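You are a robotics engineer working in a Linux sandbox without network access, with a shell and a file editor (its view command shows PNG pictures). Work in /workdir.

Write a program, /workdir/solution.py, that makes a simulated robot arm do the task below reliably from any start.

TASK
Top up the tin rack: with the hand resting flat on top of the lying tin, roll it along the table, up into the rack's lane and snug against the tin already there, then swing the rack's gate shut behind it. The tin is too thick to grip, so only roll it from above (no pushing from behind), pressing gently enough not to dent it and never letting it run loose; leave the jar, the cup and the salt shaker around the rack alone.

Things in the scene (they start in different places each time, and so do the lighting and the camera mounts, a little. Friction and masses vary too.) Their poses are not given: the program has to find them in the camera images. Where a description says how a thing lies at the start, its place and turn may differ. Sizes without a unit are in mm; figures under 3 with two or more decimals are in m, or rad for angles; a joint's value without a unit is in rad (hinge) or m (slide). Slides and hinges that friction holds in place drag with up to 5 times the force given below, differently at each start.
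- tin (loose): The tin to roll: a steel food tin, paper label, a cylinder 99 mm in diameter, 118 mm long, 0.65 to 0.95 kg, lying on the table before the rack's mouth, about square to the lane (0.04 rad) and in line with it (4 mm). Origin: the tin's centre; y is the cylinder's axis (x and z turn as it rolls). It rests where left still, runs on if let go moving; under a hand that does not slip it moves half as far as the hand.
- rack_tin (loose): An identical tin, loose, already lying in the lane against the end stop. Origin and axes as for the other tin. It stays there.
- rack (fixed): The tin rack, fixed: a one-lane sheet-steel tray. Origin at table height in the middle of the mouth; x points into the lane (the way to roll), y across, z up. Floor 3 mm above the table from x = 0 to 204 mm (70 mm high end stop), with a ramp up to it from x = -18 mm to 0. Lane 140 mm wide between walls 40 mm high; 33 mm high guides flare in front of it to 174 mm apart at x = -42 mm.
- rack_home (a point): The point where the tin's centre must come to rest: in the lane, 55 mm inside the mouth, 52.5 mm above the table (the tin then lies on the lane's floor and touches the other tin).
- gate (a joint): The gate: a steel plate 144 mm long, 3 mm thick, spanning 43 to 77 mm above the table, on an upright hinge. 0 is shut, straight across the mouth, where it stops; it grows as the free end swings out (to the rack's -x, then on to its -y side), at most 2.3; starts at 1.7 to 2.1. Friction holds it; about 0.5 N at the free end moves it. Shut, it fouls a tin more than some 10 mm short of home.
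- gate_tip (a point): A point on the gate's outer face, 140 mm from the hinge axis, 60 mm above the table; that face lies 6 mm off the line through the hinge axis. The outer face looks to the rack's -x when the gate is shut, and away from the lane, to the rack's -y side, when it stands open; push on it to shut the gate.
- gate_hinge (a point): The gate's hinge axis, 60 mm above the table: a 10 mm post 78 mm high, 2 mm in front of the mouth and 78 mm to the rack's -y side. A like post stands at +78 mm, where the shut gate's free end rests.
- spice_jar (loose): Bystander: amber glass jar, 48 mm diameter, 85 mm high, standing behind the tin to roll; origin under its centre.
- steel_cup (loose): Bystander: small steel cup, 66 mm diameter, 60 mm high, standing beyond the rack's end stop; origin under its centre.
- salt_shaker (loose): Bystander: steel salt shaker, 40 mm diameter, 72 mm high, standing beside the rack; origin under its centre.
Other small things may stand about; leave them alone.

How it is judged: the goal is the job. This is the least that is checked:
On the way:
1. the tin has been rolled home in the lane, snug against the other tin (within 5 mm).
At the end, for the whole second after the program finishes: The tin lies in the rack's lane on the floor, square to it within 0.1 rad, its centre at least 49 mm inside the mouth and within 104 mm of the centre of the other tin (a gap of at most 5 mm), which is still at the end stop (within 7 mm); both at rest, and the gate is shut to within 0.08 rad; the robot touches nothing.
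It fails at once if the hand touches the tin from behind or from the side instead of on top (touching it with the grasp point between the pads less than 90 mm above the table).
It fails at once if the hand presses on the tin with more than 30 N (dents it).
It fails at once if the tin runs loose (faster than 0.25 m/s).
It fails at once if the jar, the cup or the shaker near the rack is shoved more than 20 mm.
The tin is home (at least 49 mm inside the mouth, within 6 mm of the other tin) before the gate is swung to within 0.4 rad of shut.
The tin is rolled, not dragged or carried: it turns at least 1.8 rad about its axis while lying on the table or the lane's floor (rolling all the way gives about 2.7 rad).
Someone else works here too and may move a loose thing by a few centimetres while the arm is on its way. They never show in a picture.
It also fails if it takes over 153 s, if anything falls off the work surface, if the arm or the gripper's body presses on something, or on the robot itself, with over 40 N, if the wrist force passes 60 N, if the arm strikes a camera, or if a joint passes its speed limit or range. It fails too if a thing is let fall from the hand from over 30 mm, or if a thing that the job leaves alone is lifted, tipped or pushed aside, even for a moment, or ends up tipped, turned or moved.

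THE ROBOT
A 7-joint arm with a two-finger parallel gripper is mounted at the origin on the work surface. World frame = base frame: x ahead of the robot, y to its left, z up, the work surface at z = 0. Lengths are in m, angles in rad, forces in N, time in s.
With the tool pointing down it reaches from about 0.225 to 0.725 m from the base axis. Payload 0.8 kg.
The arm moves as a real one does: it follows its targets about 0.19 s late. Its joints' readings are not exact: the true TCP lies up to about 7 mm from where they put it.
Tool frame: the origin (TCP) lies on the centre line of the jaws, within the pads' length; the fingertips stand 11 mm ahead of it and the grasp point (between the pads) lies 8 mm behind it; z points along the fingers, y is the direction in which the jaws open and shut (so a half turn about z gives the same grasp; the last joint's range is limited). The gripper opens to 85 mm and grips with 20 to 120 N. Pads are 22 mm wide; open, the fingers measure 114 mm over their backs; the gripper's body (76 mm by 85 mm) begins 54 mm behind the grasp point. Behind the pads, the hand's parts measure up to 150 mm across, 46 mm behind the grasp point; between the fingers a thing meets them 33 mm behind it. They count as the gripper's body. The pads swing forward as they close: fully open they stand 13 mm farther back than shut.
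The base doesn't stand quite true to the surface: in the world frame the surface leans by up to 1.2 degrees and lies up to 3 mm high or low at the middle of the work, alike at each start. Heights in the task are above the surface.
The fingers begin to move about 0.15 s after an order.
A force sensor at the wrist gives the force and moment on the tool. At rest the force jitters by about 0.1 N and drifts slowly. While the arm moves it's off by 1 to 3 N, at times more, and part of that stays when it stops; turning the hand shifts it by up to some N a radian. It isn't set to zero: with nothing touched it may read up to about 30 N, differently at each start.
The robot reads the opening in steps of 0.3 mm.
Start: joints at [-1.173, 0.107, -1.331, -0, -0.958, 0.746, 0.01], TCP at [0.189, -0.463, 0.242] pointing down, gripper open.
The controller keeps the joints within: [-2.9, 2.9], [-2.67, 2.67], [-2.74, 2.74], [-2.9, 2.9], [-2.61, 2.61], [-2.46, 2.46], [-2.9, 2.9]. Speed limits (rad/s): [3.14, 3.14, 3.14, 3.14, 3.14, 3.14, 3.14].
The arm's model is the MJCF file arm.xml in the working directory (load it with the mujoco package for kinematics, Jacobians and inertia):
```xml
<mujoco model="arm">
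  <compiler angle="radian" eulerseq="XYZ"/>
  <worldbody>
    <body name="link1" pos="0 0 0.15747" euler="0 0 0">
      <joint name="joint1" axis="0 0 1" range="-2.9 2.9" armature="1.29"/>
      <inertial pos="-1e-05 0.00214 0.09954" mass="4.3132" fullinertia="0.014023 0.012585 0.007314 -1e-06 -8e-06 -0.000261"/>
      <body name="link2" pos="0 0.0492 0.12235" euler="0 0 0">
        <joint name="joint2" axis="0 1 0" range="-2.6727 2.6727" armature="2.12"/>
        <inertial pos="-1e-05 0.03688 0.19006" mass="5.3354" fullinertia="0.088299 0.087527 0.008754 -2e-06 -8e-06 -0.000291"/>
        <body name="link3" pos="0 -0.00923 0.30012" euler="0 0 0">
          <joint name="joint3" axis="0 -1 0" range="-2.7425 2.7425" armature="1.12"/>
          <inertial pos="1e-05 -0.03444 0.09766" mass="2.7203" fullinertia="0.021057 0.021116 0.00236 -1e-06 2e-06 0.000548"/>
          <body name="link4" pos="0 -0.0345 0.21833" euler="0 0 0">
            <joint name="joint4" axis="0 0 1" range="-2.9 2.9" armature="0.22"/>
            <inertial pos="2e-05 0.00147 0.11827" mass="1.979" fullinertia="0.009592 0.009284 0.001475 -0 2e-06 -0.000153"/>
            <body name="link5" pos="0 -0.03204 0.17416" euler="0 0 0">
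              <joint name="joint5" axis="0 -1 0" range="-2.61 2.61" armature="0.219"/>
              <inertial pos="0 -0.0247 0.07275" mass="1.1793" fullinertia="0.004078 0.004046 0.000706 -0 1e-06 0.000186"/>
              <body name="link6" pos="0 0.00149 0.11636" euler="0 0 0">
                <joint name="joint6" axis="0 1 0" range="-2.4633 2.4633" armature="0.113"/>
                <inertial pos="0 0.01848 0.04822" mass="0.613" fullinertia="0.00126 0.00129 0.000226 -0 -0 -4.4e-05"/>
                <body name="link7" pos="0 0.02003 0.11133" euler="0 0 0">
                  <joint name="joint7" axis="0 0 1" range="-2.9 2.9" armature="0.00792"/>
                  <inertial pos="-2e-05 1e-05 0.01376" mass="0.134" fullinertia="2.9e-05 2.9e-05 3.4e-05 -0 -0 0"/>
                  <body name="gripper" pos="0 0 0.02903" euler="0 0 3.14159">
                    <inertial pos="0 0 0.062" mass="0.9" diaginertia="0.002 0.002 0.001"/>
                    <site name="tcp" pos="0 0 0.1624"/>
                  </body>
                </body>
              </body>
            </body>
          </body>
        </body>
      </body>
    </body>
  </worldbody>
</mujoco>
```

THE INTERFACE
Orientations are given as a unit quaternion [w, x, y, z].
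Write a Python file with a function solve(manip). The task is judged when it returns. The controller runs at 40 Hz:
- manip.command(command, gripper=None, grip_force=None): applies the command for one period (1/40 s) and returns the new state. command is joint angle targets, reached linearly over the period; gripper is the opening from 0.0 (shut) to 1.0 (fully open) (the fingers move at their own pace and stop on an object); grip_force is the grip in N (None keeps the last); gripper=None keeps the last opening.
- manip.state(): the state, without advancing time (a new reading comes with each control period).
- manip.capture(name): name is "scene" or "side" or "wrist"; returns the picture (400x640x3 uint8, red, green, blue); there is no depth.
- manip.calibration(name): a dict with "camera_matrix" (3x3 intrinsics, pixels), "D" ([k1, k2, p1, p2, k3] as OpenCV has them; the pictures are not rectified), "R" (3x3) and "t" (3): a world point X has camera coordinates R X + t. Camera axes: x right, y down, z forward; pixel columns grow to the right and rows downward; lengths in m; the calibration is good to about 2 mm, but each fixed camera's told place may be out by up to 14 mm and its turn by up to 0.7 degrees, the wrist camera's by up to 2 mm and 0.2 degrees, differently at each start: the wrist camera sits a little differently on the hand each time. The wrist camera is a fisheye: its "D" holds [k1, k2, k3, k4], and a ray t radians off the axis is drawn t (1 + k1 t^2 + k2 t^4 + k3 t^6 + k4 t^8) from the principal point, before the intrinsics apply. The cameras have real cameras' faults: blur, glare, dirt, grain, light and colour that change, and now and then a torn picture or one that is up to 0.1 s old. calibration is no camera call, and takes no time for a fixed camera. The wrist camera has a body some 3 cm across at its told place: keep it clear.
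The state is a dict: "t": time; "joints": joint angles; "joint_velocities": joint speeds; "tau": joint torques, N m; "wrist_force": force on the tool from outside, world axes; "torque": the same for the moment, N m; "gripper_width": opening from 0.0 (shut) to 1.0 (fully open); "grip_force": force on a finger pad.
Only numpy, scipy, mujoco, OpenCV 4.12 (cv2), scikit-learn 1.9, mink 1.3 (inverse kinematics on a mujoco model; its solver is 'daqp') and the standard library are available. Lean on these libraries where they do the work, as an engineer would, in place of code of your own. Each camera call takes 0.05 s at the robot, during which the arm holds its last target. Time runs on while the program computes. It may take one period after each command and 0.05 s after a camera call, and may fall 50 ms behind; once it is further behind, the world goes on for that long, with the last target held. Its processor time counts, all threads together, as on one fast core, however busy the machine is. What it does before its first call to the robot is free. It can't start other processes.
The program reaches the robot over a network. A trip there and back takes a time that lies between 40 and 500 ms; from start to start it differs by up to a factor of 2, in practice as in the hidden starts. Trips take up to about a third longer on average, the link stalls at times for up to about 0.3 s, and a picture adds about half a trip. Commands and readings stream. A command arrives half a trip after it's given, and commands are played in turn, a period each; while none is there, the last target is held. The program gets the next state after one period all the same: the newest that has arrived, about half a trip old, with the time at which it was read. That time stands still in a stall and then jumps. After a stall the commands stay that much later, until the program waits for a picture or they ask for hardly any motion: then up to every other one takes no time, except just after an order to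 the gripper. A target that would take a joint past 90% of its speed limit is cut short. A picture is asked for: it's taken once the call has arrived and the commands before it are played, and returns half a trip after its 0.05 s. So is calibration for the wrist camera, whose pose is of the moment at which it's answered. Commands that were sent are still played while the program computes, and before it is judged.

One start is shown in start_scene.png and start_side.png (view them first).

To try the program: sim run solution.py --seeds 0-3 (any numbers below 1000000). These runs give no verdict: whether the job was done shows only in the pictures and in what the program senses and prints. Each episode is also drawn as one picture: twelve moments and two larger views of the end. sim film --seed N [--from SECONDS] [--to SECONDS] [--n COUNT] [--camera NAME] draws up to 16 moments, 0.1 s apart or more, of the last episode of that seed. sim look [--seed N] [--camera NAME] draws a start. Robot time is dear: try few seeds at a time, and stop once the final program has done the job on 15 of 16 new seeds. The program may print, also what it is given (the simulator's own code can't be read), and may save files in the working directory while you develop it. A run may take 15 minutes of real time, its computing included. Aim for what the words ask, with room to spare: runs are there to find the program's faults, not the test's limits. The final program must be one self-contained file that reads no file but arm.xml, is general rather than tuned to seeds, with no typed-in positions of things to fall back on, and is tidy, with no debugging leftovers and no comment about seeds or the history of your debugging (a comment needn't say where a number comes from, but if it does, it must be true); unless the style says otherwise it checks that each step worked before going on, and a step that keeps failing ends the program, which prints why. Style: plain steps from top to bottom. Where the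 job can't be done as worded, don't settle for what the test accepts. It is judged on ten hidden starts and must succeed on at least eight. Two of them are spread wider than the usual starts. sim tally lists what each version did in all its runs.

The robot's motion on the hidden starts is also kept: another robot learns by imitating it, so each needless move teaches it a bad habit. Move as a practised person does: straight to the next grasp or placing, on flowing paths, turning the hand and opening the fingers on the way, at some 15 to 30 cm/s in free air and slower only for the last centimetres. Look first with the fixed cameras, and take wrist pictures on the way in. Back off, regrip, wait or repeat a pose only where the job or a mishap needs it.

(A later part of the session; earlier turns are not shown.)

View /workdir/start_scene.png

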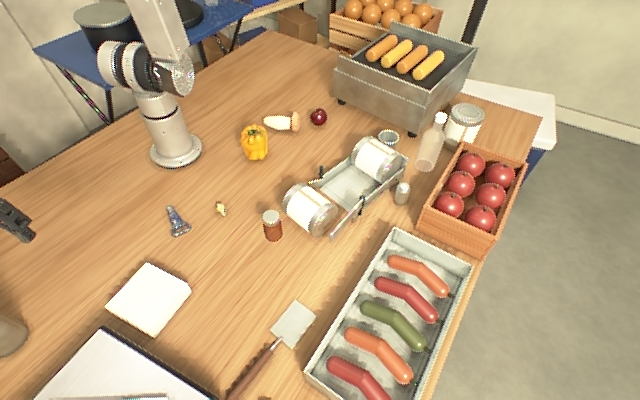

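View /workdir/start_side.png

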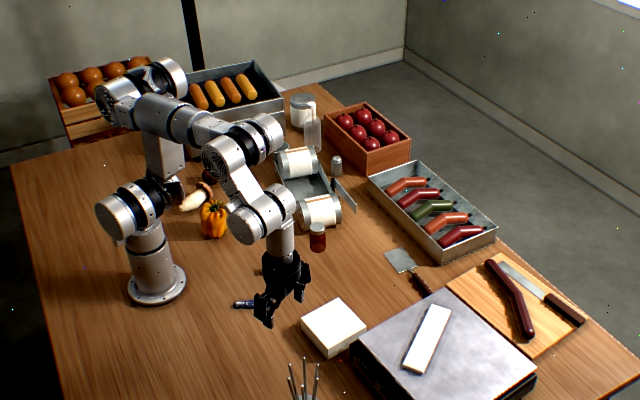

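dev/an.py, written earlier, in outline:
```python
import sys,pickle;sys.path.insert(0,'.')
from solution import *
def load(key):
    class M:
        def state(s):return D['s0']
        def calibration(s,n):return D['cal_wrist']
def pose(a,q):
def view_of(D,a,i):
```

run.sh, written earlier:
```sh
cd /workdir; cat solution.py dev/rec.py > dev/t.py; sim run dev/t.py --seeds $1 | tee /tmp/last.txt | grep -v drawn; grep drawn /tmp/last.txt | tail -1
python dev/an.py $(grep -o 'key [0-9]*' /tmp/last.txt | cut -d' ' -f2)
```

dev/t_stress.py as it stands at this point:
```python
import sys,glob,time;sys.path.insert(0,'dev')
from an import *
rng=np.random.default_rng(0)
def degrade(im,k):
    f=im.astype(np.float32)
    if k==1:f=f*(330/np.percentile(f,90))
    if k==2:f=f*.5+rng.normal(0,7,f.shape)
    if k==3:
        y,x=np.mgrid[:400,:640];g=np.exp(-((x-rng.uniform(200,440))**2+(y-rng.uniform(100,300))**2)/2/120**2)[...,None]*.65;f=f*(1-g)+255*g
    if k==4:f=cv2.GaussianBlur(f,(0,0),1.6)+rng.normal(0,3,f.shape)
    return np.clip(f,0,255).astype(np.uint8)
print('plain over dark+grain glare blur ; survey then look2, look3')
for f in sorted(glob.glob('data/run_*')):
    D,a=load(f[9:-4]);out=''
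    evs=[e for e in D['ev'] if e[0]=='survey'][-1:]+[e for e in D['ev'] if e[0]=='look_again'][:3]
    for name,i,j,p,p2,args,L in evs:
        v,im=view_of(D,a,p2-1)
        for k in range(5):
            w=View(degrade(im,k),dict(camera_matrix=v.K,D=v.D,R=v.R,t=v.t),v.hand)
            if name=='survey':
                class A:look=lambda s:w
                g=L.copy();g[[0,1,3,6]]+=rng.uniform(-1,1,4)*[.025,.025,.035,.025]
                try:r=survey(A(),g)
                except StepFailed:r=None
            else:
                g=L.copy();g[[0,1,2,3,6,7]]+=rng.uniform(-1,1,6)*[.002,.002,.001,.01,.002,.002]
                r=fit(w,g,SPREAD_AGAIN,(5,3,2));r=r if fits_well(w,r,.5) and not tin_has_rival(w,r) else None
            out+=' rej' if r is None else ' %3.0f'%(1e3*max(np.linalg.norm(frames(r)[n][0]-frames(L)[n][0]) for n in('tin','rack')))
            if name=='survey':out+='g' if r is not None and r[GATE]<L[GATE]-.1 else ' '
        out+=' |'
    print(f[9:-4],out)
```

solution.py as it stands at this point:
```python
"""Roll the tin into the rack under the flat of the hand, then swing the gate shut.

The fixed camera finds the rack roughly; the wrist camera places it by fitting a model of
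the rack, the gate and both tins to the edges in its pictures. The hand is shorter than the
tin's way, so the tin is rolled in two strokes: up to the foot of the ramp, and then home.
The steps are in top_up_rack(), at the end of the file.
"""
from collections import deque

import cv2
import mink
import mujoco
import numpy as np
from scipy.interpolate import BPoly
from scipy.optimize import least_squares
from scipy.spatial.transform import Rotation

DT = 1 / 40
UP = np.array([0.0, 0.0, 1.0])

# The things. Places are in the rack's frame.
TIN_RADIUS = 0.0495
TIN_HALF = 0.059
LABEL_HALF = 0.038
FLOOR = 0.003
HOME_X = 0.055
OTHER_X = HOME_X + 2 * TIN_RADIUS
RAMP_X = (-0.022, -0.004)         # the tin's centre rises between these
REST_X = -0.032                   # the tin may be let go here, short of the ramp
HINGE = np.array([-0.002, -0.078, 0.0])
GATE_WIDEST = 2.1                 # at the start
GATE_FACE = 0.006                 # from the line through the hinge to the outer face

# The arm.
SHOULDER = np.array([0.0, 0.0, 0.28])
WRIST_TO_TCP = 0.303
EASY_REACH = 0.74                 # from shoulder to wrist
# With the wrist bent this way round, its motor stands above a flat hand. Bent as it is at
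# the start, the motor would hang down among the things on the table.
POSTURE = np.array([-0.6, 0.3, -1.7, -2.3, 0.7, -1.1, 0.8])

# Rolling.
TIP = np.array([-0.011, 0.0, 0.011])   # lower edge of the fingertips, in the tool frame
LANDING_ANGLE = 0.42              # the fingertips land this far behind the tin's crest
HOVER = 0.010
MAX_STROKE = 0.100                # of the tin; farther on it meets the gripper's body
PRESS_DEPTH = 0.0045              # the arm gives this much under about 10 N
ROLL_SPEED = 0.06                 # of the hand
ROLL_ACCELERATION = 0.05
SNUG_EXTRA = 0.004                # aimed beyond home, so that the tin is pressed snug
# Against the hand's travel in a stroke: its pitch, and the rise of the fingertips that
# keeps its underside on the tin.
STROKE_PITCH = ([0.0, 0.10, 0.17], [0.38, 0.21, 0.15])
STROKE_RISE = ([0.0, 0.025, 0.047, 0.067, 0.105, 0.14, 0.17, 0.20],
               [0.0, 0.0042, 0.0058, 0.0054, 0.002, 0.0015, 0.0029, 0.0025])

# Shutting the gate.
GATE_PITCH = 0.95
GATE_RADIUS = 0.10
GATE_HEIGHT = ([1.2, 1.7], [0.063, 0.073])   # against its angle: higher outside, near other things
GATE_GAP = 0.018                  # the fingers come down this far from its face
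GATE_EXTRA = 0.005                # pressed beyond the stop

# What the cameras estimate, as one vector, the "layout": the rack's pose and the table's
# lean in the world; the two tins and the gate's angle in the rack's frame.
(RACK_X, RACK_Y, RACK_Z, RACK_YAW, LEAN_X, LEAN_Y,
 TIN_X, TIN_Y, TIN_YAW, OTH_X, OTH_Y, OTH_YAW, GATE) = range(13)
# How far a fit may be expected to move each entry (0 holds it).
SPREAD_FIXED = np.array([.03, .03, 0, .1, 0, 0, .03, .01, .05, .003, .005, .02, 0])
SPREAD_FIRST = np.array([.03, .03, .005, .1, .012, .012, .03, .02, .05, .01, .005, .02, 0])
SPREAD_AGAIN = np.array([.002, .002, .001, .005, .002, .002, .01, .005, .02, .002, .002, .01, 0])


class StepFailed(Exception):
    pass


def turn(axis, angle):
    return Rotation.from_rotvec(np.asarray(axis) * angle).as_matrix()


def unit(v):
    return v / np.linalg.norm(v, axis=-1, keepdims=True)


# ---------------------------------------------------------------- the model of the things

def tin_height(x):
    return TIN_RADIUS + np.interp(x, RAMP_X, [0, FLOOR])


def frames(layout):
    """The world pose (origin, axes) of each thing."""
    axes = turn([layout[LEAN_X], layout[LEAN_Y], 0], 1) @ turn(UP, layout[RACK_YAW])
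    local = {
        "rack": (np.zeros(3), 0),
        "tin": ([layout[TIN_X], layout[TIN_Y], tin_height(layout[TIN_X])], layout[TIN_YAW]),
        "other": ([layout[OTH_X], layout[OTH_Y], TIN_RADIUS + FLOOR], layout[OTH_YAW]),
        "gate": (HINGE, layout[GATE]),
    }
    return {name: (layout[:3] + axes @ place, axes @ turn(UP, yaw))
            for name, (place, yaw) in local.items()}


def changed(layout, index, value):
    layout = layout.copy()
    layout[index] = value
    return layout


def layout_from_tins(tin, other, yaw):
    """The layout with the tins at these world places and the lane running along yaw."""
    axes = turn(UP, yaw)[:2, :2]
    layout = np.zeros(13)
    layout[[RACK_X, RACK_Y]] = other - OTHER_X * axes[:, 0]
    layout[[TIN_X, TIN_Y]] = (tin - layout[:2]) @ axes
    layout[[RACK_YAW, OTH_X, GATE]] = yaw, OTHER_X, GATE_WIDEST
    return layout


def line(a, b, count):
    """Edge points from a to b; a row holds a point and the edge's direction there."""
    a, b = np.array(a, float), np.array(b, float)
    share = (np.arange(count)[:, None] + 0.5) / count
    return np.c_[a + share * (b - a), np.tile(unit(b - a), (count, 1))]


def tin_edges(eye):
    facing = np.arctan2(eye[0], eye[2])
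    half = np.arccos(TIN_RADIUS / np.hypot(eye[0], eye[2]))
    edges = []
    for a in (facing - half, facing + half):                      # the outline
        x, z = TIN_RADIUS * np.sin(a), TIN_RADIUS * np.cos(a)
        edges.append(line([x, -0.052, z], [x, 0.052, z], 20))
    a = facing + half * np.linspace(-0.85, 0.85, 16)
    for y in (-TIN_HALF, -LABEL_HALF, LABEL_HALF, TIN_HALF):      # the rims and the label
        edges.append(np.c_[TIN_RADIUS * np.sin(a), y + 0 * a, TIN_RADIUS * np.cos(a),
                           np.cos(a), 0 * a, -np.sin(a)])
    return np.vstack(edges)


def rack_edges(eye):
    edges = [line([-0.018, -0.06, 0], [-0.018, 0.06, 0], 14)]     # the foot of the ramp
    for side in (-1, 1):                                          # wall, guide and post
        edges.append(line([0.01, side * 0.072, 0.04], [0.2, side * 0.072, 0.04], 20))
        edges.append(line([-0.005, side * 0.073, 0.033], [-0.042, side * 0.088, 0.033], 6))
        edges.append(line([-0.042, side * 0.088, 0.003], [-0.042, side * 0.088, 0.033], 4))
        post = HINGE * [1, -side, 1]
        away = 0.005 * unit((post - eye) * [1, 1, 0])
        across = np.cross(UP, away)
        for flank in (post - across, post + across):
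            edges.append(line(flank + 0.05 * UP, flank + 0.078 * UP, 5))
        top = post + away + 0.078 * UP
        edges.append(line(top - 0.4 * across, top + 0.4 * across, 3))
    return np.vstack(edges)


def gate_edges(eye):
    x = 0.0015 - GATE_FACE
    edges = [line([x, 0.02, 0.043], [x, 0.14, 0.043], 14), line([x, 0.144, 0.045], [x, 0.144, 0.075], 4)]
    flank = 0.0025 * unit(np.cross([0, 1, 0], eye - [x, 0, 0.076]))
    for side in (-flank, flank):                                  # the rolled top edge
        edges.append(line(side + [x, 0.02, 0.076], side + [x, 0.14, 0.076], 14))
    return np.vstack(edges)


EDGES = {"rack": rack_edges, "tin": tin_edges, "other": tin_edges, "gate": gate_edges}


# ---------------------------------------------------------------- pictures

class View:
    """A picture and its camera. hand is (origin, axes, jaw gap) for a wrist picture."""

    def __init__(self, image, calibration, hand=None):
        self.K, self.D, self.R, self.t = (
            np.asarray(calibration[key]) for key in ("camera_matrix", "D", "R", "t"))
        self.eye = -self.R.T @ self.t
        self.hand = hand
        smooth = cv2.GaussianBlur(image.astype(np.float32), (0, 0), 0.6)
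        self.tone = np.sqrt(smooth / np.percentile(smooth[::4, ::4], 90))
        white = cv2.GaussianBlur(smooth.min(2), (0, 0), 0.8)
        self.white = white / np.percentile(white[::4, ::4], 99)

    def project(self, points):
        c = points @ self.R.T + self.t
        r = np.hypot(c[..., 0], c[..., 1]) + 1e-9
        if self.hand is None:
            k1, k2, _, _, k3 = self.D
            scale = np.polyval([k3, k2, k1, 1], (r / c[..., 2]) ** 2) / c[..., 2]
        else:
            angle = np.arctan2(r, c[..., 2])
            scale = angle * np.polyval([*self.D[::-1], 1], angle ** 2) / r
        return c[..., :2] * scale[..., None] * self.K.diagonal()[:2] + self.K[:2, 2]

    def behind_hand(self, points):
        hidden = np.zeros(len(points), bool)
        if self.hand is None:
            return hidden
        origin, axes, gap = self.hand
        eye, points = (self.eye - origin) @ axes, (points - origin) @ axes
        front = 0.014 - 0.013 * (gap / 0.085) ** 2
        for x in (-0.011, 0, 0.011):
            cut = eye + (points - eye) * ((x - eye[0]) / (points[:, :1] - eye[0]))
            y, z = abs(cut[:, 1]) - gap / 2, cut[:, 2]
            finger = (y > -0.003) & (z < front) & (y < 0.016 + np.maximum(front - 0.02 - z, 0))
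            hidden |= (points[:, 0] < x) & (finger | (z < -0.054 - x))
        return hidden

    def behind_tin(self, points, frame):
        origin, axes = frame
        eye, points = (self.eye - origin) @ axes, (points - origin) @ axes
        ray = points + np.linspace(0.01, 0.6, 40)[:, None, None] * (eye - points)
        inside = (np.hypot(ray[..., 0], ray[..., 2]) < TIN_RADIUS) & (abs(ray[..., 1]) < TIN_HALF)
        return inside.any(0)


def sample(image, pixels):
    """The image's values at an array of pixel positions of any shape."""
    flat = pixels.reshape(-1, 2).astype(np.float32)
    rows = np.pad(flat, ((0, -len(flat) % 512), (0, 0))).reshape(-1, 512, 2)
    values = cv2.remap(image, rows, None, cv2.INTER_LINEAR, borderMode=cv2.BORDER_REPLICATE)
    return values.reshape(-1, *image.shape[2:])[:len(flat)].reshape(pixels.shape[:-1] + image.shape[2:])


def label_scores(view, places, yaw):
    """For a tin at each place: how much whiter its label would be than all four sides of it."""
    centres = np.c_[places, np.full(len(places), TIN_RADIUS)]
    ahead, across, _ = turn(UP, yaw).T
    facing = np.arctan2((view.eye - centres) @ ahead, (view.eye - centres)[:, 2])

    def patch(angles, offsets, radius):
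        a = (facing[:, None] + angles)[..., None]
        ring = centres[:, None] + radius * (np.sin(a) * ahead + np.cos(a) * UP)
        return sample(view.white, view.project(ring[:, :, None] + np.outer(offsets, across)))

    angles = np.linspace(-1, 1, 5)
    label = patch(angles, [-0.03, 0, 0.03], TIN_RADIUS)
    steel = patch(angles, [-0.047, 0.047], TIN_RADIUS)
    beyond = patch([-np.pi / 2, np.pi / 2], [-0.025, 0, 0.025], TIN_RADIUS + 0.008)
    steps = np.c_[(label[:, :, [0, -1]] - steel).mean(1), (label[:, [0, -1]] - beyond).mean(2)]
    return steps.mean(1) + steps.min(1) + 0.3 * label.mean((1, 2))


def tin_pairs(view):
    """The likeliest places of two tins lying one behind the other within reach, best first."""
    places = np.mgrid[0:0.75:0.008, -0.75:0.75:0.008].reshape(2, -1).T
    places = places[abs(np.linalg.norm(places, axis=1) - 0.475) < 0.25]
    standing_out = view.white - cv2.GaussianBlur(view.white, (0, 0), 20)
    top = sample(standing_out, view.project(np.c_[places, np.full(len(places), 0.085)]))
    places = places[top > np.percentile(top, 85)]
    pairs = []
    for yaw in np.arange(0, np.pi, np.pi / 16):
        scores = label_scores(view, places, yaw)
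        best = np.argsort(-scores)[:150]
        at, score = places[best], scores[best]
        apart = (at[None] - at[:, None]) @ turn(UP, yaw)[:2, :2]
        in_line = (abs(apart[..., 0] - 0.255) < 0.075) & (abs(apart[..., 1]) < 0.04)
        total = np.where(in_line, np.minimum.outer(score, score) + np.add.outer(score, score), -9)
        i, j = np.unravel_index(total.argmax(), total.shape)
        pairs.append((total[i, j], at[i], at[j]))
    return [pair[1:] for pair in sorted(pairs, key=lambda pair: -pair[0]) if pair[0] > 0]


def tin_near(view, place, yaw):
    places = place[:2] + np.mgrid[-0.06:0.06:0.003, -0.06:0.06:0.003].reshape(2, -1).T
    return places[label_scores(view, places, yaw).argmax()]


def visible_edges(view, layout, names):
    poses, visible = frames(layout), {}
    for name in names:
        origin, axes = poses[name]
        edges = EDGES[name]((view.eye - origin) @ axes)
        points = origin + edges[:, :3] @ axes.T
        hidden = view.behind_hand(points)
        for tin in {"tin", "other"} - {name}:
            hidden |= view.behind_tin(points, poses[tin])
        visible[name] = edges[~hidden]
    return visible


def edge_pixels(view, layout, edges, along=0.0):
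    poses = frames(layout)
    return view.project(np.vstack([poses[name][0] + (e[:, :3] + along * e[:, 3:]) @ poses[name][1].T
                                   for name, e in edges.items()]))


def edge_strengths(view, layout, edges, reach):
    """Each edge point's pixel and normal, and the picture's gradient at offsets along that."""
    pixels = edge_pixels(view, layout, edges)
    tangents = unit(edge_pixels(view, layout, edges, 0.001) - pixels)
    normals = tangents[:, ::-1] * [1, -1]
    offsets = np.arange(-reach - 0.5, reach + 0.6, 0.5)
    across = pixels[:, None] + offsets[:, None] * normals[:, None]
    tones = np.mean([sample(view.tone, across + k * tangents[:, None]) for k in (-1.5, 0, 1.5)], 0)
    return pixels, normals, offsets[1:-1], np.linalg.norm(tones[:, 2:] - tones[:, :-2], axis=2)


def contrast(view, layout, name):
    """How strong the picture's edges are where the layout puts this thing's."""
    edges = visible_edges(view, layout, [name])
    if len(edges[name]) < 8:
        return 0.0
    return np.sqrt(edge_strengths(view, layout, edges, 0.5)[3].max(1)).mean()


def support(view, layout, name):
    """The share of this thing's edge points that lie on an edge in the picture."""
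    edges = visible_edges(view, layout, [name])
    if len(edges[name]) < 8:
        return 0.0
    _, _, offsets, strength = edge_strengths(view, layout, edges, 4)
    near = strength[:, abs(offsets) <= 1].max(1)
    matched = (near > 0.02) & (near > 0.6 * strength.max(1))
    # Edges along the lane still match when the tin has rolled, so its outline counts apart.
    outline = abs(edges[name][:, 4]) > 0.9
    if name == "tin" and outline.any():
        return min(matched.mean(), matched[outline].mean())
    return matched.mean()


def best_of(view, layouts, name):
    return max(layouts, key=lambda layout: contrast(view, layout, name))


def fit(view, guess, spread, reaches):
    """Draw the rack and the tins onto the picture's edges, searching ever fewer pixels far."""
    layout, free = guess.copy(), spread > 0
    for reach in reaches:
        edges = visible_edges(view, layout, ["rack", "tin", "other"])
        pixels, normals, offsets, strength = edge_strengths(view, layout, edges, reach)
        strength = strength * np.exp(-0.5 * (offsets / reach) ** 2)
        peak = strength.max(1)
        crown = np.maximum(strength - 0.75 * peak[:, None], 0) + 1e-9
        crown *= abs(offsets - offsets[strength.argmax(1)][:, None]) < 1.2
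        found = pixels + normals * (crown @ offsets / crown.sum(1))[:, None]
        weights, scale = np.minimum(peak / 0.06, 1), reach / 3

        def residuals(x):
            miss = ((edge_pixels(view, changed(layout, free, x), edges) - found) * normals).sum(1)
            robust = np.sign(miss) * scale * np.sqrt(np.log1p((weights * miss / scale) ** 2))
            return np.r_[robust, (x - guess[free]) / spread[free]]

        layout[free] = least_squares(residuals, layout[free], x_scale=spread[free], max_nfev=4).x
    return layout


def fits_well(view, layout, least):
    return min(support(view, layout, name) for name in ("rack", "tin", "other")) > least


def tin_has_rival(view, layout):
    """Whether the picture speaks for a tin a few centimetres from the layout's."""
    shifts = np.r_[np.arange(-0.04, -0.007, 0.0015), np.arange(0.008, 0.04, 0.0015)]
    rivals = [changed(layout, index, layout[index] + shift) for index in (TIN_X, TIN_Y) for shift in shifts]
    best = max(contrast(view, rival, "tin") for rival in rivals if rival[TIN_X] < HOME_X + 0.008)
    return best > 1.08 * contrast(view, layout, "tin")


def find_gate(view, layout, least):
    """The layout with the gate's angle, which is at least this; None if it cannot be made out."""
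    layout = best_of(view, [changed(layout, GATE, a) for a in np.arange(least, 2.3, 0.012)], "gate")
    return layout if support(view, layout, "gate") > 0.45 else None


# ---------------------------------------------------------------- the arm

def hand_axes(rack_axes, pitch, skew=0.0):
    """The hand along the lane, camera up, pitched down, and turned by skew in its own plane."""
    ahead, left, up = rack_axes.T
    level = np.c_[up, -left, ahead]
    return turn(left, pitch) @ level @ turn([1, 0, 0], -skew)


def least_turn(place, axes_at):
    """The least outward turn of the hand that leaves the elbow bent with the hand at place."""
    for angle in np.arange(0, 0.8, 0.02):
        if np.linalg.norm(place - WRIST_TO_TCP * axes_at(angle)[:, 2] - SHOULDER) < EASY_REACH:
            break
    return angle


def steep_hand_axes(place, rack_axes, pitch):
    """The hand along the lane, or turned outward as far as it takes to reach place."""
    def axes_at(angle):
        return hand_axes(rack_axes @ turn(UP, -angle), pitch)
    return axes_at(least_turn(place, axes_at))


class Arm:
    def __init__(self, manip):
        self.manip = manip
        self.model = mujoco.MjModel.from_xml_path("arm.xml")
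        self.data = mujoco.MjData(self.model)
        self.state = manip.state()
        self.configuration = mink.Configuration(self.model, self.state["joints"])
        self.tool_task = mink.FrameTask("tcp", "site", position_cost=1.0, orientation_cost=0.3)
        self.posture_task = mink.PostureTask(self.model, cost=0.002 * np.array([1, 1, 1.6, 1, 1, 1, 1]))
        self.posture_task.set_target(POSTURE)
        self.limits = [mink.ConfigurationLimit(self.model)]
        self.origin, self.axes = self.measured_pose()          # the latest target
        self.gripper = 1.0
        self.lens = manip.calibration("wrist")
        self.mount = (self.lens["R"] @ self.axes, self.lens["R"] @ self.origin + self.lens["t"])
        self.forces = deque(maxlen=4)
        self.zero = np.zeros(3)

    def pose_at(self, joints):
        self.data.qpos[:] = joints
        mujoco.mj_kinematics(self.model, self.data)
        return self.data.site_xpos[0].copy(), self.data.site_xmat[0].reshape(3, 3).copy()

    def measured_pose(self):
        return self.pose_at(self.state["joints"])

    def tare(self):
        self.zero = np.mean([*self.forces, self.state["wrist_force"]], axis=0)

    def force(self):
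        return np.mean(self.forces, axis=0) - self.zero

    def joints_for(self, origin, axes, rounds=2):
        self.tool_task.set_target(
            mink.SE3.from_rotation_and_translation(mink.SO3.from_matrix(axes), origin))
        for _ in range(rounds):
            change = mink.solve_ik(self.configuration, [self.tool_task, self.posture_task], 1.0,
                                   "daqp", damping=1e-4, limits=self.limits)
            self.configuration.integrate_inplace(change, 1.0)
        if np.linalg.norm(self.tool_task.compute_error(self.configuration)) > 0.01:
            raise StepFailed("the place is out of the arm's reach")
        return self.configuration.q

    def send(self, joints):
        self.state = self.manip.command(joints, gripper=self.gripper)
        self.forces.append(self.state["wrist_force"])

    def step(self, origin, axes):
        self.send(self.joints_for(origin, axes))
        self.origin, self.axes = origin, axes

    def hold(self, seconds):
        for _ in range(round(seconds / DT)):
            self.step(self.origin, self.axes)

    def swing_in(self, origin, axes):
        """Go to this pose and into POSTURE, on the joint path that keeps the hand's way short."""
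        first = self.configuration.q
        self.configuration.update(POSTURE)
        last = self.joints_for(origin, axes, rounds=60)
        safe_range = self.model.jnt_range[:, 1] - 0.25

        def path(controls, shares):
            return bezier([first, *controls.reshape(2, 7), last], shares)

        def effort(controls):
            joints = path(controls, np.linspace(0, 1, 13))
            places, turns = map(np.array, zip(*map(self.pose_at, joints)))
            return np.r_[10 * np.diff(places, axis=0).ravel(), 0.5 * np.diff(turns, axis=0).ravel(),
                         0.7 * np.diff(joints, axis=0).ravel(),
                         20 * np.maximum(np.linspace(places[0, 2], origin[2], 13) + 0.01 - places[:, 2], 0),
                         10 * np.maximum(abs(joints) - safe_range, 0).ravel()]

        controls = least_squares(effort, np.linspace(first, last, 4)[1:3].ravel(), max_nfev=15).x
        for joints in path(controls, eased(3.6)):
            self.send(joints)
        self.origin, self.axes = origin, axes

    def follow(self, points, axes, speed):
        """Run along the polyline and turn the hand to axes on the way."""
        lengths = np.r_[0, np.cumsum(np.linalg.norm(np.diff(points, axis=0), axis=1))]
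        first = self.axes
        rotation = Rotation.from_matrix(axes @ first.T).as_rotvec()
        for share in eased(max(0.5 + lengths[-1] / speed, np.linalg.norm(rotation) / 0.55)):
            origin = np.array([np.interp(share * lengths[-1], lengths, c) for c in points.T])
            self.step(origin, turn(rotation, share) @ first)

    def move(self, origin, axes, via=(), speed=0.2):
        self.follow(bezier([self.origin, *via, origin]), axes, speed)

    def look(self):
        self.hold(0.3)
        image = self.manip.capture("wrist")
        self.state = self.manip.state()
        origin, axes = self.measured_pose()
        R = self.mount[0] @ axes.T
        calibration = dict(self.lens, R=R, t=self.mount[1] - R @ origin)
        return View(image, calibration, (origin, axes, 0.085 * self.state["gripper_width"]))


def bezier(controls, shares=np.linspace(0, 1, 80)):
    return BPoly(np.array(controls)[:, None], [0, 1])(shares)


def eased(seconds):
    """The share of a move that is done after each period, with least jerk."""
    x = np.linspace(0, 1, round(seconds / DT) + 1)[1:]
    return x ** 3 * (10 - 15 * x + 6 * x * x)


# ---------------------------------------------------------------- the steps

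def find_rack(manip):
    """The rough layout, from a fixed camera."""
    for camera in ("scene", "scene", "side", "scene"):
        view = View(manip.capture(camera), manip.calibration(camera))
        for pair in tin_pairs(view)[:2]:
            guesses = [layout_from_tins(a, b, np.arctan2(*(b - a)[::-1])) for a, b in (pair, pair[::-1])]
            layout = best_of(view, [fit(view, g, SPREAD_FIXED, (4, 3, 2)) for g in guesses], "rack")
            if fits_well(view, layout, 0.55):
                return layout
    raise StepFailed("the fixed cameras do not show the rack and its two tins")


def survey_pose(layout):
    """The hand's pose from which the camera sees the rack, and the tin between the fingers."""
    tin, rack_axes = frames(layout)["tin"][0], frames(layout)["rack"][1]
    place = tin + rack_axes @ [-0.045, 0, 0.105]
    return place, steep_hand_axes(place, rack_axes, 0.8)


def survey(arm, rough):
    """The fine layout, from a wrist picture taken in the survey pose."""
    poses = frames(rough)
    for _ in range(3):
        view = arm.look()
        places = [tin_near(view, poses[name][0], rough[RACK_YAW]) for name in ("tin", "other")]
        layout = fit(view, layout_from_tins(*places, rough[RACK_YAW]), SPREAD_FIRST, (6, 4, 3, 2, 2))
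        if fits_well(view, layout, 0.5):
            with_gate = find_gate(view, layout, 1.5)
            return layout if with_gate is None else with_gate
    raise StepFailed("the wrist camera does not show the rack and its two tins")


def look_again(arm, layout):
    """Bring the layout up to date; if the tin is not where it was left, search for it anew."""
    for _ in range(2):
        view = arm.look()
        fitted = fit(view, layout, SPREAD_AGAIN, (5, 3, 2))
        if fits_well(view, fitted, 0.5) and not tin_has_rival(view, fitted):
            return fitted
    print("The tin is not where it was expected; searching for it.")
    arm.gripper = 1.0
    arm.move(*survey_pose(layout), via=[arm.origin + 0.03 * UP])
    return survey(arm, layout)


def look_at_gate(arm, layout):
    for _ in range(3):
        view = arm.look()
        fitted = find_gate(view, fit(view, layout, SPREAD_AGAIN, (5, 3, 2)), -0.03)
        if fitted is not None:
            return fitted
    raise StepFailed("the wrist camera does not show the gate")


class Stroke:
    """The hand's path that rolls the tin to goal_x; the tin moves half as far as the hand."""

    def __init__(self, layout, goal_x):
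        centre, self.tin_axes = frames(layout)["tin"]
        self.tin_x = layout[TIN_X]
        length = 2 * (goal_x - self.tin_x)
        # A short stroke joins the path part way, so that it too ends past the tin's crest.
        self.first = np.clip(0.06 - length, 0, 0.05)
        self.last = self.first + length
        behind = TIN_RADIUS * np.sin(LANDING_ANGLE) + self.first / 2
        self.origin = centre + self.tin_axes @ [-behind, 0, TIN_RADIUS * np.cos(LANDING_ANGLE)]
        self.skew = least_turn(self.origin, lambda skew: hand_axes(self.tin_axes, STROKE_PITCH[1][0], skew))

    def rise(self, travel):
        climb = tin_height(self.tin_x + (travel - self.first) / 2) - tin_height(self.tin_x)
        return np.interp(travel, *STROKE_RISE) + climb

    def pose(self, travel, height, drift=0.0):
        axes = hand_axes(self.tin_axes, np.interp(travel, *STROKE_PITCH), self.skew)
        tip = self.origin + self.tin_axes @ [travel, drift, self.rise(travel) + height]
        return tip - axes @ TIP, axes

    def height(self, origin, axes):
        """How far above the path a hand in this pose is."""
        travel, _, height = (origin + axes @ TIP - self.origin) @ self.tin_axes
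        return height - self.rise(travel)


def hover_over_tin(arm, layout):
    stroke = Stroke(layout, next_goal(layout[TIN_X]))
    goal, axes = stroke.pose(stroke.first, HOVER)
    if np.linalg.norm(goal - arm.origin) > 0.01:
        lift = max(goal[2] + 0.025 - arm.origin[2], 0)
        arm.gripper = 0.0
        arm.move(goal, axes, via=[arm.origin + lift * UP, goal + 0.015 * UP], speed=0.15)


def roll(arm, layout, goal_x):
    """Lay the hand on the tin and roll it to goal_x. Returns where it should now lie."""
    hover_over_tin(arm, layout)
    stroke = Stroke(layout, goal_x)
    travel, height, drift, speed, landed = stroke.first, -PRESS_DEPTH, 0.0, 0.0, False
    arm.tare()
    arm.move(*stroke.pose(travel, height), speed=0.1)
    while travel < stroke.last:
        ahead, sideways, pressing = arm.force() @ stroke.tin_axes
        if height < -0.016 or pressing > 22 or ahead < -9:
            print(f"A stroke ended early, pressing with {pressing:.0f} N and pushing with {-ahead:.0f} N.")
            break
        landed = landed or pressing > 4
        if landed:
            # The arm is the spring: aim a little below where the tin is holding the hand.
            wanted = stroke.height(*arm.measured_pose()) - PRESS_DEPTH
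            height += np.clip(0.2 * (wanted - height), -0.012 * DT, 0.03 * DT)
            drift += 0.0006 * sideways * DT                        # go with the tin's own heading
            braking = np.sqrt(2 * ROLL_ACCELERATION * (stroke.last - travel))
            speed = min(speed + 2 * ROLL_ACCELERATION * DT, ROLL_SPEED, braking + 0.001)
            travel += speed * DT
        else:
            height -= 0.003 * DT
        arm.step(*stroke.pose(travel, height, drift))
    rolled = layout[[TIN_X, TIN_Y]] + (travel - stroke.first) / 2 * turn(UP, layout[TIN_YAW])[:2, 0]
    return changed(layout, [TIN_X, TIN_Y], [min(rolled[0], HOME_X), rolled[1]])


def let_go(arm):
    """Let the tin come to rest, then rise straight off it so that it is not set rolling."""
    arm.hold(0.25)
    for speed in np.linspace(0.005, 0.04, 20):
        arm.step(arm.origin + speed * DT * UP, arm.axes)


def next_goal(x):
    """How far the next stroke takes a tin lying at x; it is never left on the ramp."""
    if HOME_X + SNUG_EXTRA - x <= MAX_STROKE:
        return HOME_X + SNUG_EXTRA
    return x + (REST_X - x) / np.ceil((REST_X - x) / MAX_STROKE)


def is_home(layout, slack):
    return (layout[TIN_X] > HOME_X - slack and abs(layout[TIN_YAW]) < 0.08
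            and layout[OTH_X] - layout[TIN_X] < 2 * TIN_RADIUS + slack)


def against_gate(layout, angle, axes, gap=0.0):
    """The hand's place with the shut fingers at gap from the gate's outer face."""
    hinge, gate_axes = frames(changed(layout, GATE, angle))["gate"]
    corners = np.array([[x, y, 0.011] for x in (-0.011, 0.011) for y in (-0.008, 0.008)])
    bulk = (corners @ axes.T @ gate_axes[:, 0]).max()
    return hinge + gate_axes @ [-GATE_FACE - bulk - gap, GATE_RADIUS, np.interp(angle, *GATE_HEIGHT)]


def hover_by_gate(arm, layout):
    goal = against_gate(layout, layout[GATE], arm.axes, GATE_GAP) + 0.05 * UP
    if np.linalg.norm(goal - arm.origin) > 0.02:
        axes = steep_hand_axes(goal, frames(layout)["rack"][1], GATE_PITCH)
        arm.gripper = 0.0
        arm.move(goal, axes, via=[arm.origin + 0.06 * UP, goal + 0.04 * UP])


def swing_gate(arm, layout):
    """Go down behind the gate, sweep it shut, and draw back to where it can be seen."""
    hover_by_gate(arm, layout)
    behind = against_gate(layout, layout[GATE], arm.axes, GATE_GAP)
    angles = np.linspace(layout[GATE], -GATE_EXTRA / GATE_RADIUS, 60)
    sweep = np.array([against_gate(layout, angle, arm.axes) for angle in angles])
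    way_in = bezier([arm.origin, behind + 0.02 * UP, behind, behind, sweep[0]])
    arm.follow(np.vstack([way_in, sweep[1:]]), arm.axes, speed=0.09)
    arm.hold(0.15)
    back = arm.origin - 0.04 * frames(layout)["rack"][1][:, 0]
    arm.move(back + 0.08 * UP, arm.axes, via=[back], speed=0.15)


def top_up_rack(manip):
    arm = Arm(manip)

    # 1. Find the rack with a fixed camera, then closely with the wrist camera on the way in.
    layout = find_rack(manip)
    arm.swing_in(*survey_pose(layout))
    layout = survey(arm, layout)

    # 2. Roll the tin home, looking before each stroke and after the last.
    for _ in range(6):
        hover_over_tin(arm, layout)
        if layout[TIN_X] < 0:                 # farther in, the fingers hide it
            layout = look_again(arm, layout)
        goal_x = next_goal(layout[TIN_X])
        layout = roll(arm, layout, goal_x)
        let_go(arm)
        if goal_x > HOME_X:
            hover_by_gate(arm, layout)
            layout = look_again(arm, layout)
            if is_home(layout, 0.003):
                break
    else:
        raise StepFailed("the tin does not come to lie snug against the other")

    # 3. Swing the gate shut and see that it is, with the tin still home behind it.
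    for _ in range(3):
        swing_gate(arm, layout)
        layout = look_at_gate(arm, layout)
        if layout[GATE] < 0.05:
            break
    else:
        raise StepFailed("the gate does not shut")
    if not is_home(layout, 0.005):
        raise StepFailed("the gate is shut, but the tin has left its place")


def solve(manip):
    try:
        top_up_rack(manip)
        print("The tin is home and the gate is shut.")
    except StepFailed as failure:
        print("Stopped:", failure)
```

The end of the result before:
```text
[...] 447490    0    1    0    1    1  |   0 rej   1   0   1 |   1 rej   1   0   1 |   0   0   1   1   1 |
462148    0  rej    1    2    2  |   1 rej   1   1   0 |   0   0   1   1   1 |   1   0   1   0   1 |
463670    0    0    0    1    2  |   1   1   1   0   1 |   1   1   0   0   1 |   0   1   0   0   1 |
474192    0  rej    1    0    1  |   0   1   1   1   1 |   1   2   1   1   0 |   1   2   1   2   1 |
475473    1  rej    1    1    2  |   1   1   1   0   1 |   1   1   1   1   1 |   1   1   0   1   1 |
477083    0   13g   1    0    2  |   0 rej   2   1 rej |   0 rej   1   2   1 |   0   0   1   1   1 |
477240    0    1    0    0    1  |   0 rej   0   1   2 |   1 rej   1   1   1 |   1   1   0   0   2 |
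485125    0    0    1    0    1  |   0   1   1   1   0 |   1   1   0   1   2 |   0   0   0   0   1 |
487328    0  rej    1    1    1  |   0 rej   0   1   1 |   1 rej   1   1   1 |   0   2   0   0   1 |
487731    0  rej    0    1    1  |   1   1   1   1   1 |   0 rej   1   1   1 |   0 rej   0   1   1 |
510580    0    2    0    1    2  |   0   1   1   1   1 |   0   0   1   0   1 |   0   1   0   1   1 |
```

```bash
cd /workdir; cat > dev/t_over.py <<'E'
import sys,glob,time;sys.path.insert(0,'dev')
from an import *
d=pickle.load(open('data/start_462375.pkl','rb'));print('seed0 pct',np.percentile(d['views'][0][0],[50,75,90]),(d['views'][0][0][100:280,280:400].min(2)>250).mean())
ims=[]
for f in sorted(glob.glob('data/run_*')):
    D,a=load(f[9:-4]);name,i,j,p,p2,args,L=[e for e in D['ev'] if e[0]=='survey'][-1];v,im=view_of(D,a,p2-1);out=''
    for top in (270,330):
        o=np.clip(im*(top/np.percentile(im,90)),0,255).astype(np.uint8);w=View(o,dict(camera_matrix=v.K,D=v.D,R=v.R,t=v.t),v.hand);P=frames(L)
        pl=[tin_near(w,P[n][0],L[3]) for n in('tin','other')]
        out+=' | sat %.2f init err %s sup %s'%((o[100:280,280:400].min(2)>250).mean(),[int(1e3*np.linalg.norm(x-P[n][0][:2])) for x,n in zip(pl,('tin','other'))],[int(100*support(w,L,n)) for n in('rack','tin','other')])
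    ims.append(o[50:300,200:440]);print(f[9:-4],np.percentile(im,90),out)
cv2.imwrite('pics/a.png',np.vstack([np.hstack(ims[:7]),np.hstack(ims[7:14])])[:,:,::-1])
E
python dev/t_over.py
```

View /workdir/pics/a.png

```text
seed0 pct [146. 180. 224.] 0.16833333333333333
434720 194.0  | sat 0.30 init err [6, 3] sup [87, 91, 85] | sat 0.51 init err [6, 10] sup [81, 78, 76]
440080 163.0  | sat 0.35 init err [3, 4] sup [79, 70, 90] | sat 0.61 init err [23, 4] sup [80, 48, 78]
447072 184.0  | sat 0.31 init err [6, 6] sup [96, 85, 91] | sat 0.46 init err [6, 6] sup [91, 67, 88]
447490 174.0  | sat 0.40 init err [4, 9] sup [87, 92, 89] | sat 0.55 init err [4, 12] sup [85, 85, 75]
462148 123.0  | sat 0.34 init err [6, 9] sup [87, 94, 91] | sat 0.43 init err [33, 8] sup [87, 89, 79]
463670 167.0  | sat 0.23 init err [3, 4] sup [88, 95, 96] | sat 0.40 init err [3, 4] sup [82, 80, 88]
474192 114.0  | sat 0.30 init err [4, 3] sup [93, 83, 89] | sat 0.45 init err [42, 3] sup [93, 51, 86]
475473 140.0  | sat 0.29 init err [36, 4] sup [88, 62, 94] | sat 0.45 init err [6, 6] sup [81, 50, 82]
477083 109.0  | sat 0.40 init err [3, 6] sup [91, 91, 91] | sat 0.50 init err [3, 6] sup [90, 88, 86]
477240 133.0  | sat 0.26 init err [6, 6] sup [95, 90, 91] | sat 0.49 init err [6, 6] sup [90, 77, 87]
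485125 123.0  | sat 0.35 init err [3, 4] sup [83, 87, 89] | sat 0.47 init err [6, 6] sup [82, 85, 81]
487328 200.0  | sat 0.39 init err [6, 6] sup [88, 57, 87] | sat 0.55 init err [41, 9] sup [81, 37, 76]
487731 151.0  | sat 0.57 init err [34, 6] sup [76, 37, 82] | sat 0.81 init err [38, 37] sup [60, 0, 66]
510580 116.0  | sat 0.24 init err [6, 4] sup [92, 92, 90] | sat 0.37 init err [6, 4] sup [94, 87, 87]
```

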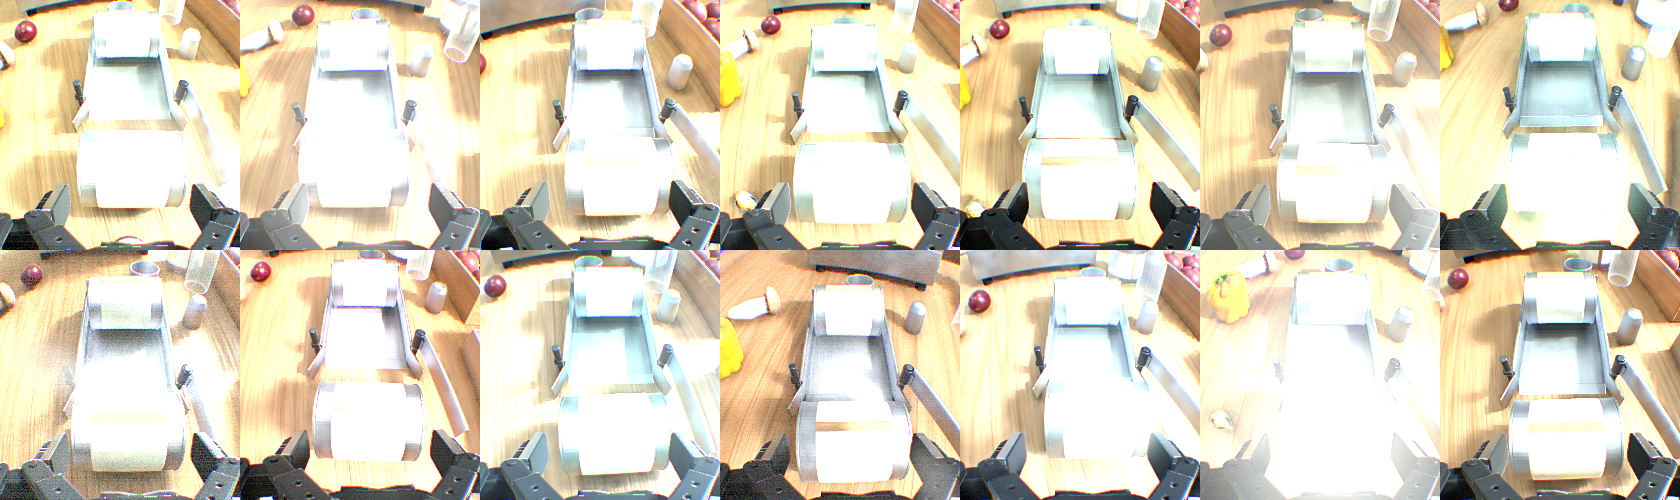

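```bash
cd /workdir; python - <<'E'
s=open('solution.py').read()
a=s.index("        places = [tin_near(view");b=s.index('    raise StepFailed("the wrist camera does not show the rack')
s=s[:a]+'''        places = [tin_near(view, poses[name][0], rough[RACK_YAW]) for name in ("tin", "other")]
        found = layout_from_tins(*places, rough[RACK_YAW])
        unmoved = changed(found, [TIN_X, TIN_Y], rough[[TIN_X, TIN_Y]])   # if glare drowns the label
        for guess in (found, unmoved):
            layout = fit(view, guess, SPREAD_FIRST, (6, 4, 3, 2, 2))
            if fits_well(view, layout, 0.5) and not tin_has_rival(view, layout):
                with_gate = find_gate(view, layout, 1.5)
                return layout if with_gate is None else with_gate
'''+s[b:]
s=s.replace("""The hand is shorter than the
tin's way, so the tin is rolled in two strokes: up to the foot of the ramp, and then home.
The steps""","""The fingers are shorter than
the tin's way, so it is rolled in strokes, as a rule two: up to the foot of the ramp, and
then home. The steps""")
s=s.replace("farther on it meets the gripper's body","farther on it nears the gripper's wide base")
open('solution.py','w').write(s)
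E
head -8 solution.py; sed -i 's/g\[\[0,1,3,6\]\]+=rng.uniform(-1,1,4)\*\[.025,.025,.035,.025\]/g[[0,1,3,6]]+=rng.uniform(-1,1,4)*[.025,.025,.035,.004 if k==1 else .025]/' dev/t_stress.py; python dev/t_stress.py | cut -c1-36; bash dev/run.sh 16-19 | grep -v "end cmd"
```

View /workdir/pics/c.png

```text
"""Roll the tin into the rack under the flat of the hand, then swing the gate shut.

The fixed camera finds the rack roughly; the wrist camera places it by fitting a model of
the rack, the gate and both tins to the edges in its pictures. The fingers are shorter than
the tin's way, so it is rolled in strokes, as a rule two: up to the foot of the ramp, and
then home. The steps are in top_up_rack(), at the end of the file.
"""
from collections import deque
plain over dark+grain glare blur ; s
434720    0    1    0    0    2  |  
440080    0  rej    0    1    2  |  
447072    0    1    0    1    2  |  
447490    0    1    0    1    1  |  
462148    0    1    1    2    2  |  
463670    0    0    0    1    2  |  
474192    0  rej    1    0    1  |  
475473    1  rej    1    1    2  |  
477083    0   13g   1    0    2  |  
477240    0    1    0    0    1  |  
485125    0    0    1    0    1  |  
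487328    0  rej    1    1    1  |  
487731    0  rej    0    1    1  |  
510580    0    8    0    1    2  |  
seed 16: ran (32.98 s, 0.82 s of it while the program computed)
  peaks (forces smoothed over 0.04 s; joint_speed as a share of its limit): {'wrist_N': 11.43, 'joint_speed': 0.52}
  printed:
    The tin is home and the gate is shut.
    key 493454
seed 17: ran (35.78 s, 0.83 s of it while the program computed)
  peaks (forces smoothed over 0.04 s; joint_speed as a share of its limit): {'wrist_N': 12.93, 'joint_speed': 0.57}
  printed:
    The tin is home and the gate is shut.
    key 458012
seed 18: ran (30.35 s, 0.84 s of it while the program computed)
  peaks (forces smoothed over 0.04 s; joint_speed as a share of its limit): {'wrist_N': 10.85, 'joint_speed': 0.58}
  printed:
    The tin is home and the gate is shut.
    key 460400
seed 19: ran (33.98 s, 0.86 s of it while the program computed)
  peaks (forces smoothed over 0.04 s; joint_speed as a share of its limit): {'wrist_N': 9.91, 'joint_speed': 0.57}
  printed:
    The tin is home and the gate is shut.
    key 451257
4 run
seed 19 drawn, picture: /workdir/pics/film_28_19.png
493454
  find_rack  1 [ 507.4  -66.     0.  1506.4    0.     0.   -93.5   -3.5   12.5  152.1   -4.4   -8.  2100. ] [87 96 89 28]
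  survey     1 [ 500.7  -70.3    2.3 1507.9  -11.6    1.3  -96.    -3.7   16.1  153.4   -0.8   -3.  1836. ] [91 95 98 88]
  look_again 1 [ 499.6  -69.8    0.9 1507.8  -11.9    1.3  -96.    -3.8   18.3  154.    -1.3   -1.5 1836. ] [82 97 94 55]
    tip gap 102.0
  stroke to -32.0 skew 0.00 Fz 7.4..10.8 Fx -2.9 Fy 1.3 grasp z 109  4.3s
  look_again 1 [ 500.5  -70.3    0.1 1507.3  -12.6    1.3  -31.6   -2.8   24.1  153.7   -1.1   -2.4 1836. ] [82 90 97  0]
    tip gap 7.0
  stroke to 55.0 skew 0.00 Fz 6.5..10.6 Fx -2.9 Fy 2.0 grasp z 111  5.1s
  look_again 1 [ 500.9  -70.7    0.2 1507.8  -13.3    1.9   56.4   -1.3    0.6  152.9   -1.2   -4.5 1836. ] [80 75 95 75]
  gate force 3.2
  look_at_gate 1 [ 504.   -71.7    2.2 1498.9  -12.9    1.6   58.3    1.8    4.6  153.6    2.8   -5.    -6. ] [76 67 95 91]
458012
  find_rack  1 [ 433.3  -40.6    0.  1506.8    0.     0.  -118.    -3.5    2.2  152.7   -7.2    7.2 2100. ] [89 86 81 36]
  survey     1 [ 434.1  -45.6    4.7 1503.5  -11.     2.6 -117.3   -2.4   20.4  153.    -1.8    5.2 1932. ] [ 87 100 100  81]
  look_again 1 [ 433.5  -45.9    5.2 1506.3  -10.8    2.5 -119.    -1.1   17.4  153.1   -2.4    6.5 1932. ] [ 94 100  99  66]
    tip gap 79.6
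  stroke to -32.0 skew 0.00 Fz 8.5..11.3 Fx -3.7 Fy 2.0 grasp z 104  6.0s
  look_again 1 [ 434.   -45.5    3.7 1508.3  -11.9    2.6  -32.2   -0.9   14.4  152.1   -2.6    5.2 1932. ] [93 95 97  0]
    tip gap 2.2
  stroke to 55.0 skew 0.00 Fz 8.4..12.9 Fx -4.0 Fy 1.3 grasp z 107  5.9s
  look_again 1 [ 433.9  -44.4    2.9 1510.5  -12.3    2.4   56.1   -1.2   15.   152.5   -4.6    8.9 1932. ] [91 90 92 95]
  gate force 7.2
  look_at_gate 1 [ 434.3  -45.3    5.3 1512.4  -12.1    2.8   54.6   -0.8    4.7  152.9   -3.5    6.7   -6. ] [78 91 98 80]
460400
  find_rack  1 [ 491.    78.6    0.  1344.8    0.     0.   -73.7   -2.3  -24.2  153.9   -7.3   -1.  2100. ] [82 87 90 45]
  survey     1 [ 484.6   78.1    0.2 1341.5  -14.7   -2.5  -76.4   -1.4   14.   153.8    0.     9.5 1992. ] [86 95 96 92]
  look_again 1 [ 483.9   77.2    0.9 1341.5  -14.9   -2.9  -77.1   -1.2   21.8  154.7    0.2   11.5 1992. ] [78 90 99 65]
    tip gap 120.3
  stroke to -32.0 skew 0.00 Fz 8.6..10.8 Fx -2.2 Fy 1.3 grasp z 107  4.1s
  look_again 1 [ 484.9   76.1   -0.8 1340.6  -16.    -3.1  -30.1    0.3   24.   155.     0.6   12.8 1992. ] [76 95 99  0]
    tip gap 7.2
  stroke to 55.0 skew 0.00 Fz 6.6..10.0 Fx -3.6 Fy 2.4 grasp z 108  5.2s
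  look_again 1 [ 482.5   78.9   -2.  1349.9  -16.3   -3.2   56.6   -1.     9.9  155.4   -3.1   11.5 1992. ] [95 92 95 75]
  gate force 3.7
  look_at_gate 1 [ 485.1   78.8    0.2 1345.2  -16.1   -3.4   54.2    1.    -1.5  154.7   -0.6   12.1    6. ] [70 92 98 60]
451257
  find_rack  1 [ 535.   107.8    0.  1348.8    0.     0.  -111.5    1.4   -4.2  152.6   -4.2    7.7 2100. ] [88 85 90 60]
  survey     1 [ 550.5  103.8   -0.1 1325.6  -11.2   -6.9 -112.7   -0.8   19.7  152.6    3.7    9.5 1776. ] [81 95 96 94]
  look_again 1 [ 548.9  105.     0.2 1327.5  -10.8   -7.3 -113.5   -1.1   18.   153.6    3.    10.5 1776. ] [86 90 90 69]
    tip gap 85.0
  stroke to -32.0 skew 0.00 Fz 6.1..9.1 Fx -2.5 Fy 1.4 grasp z 107  5.0s
  look_again 1 [ 550.4  102.5   -1.4 1326.6  -11.6   -7.2  -31.4    1.1   15.   153.2    3.5   10.8 1776. ] [80 91 95  0]
    tip gap 5.7
  stroke to 55.0 skew 0.00 Fz 5.4..9.1 Fx -3.5 Fy 3.7 grasp z 109  5.3s
  look_again 1 [ 548.9  104.8   -2.  1335.7  -11.9   -7.2   54.9   -1.3   15.   152.9   -1.    17.4 1776. ] [90 93 89 90]
  gate force 7.1
  look_at_gate 1 [ 551.5  104.9   -0.1 1330.5  -11.1   -7.4   54.3    2.4   12.4  153.4    3.5   13.5   -6. ] [81 97 98 73]
```

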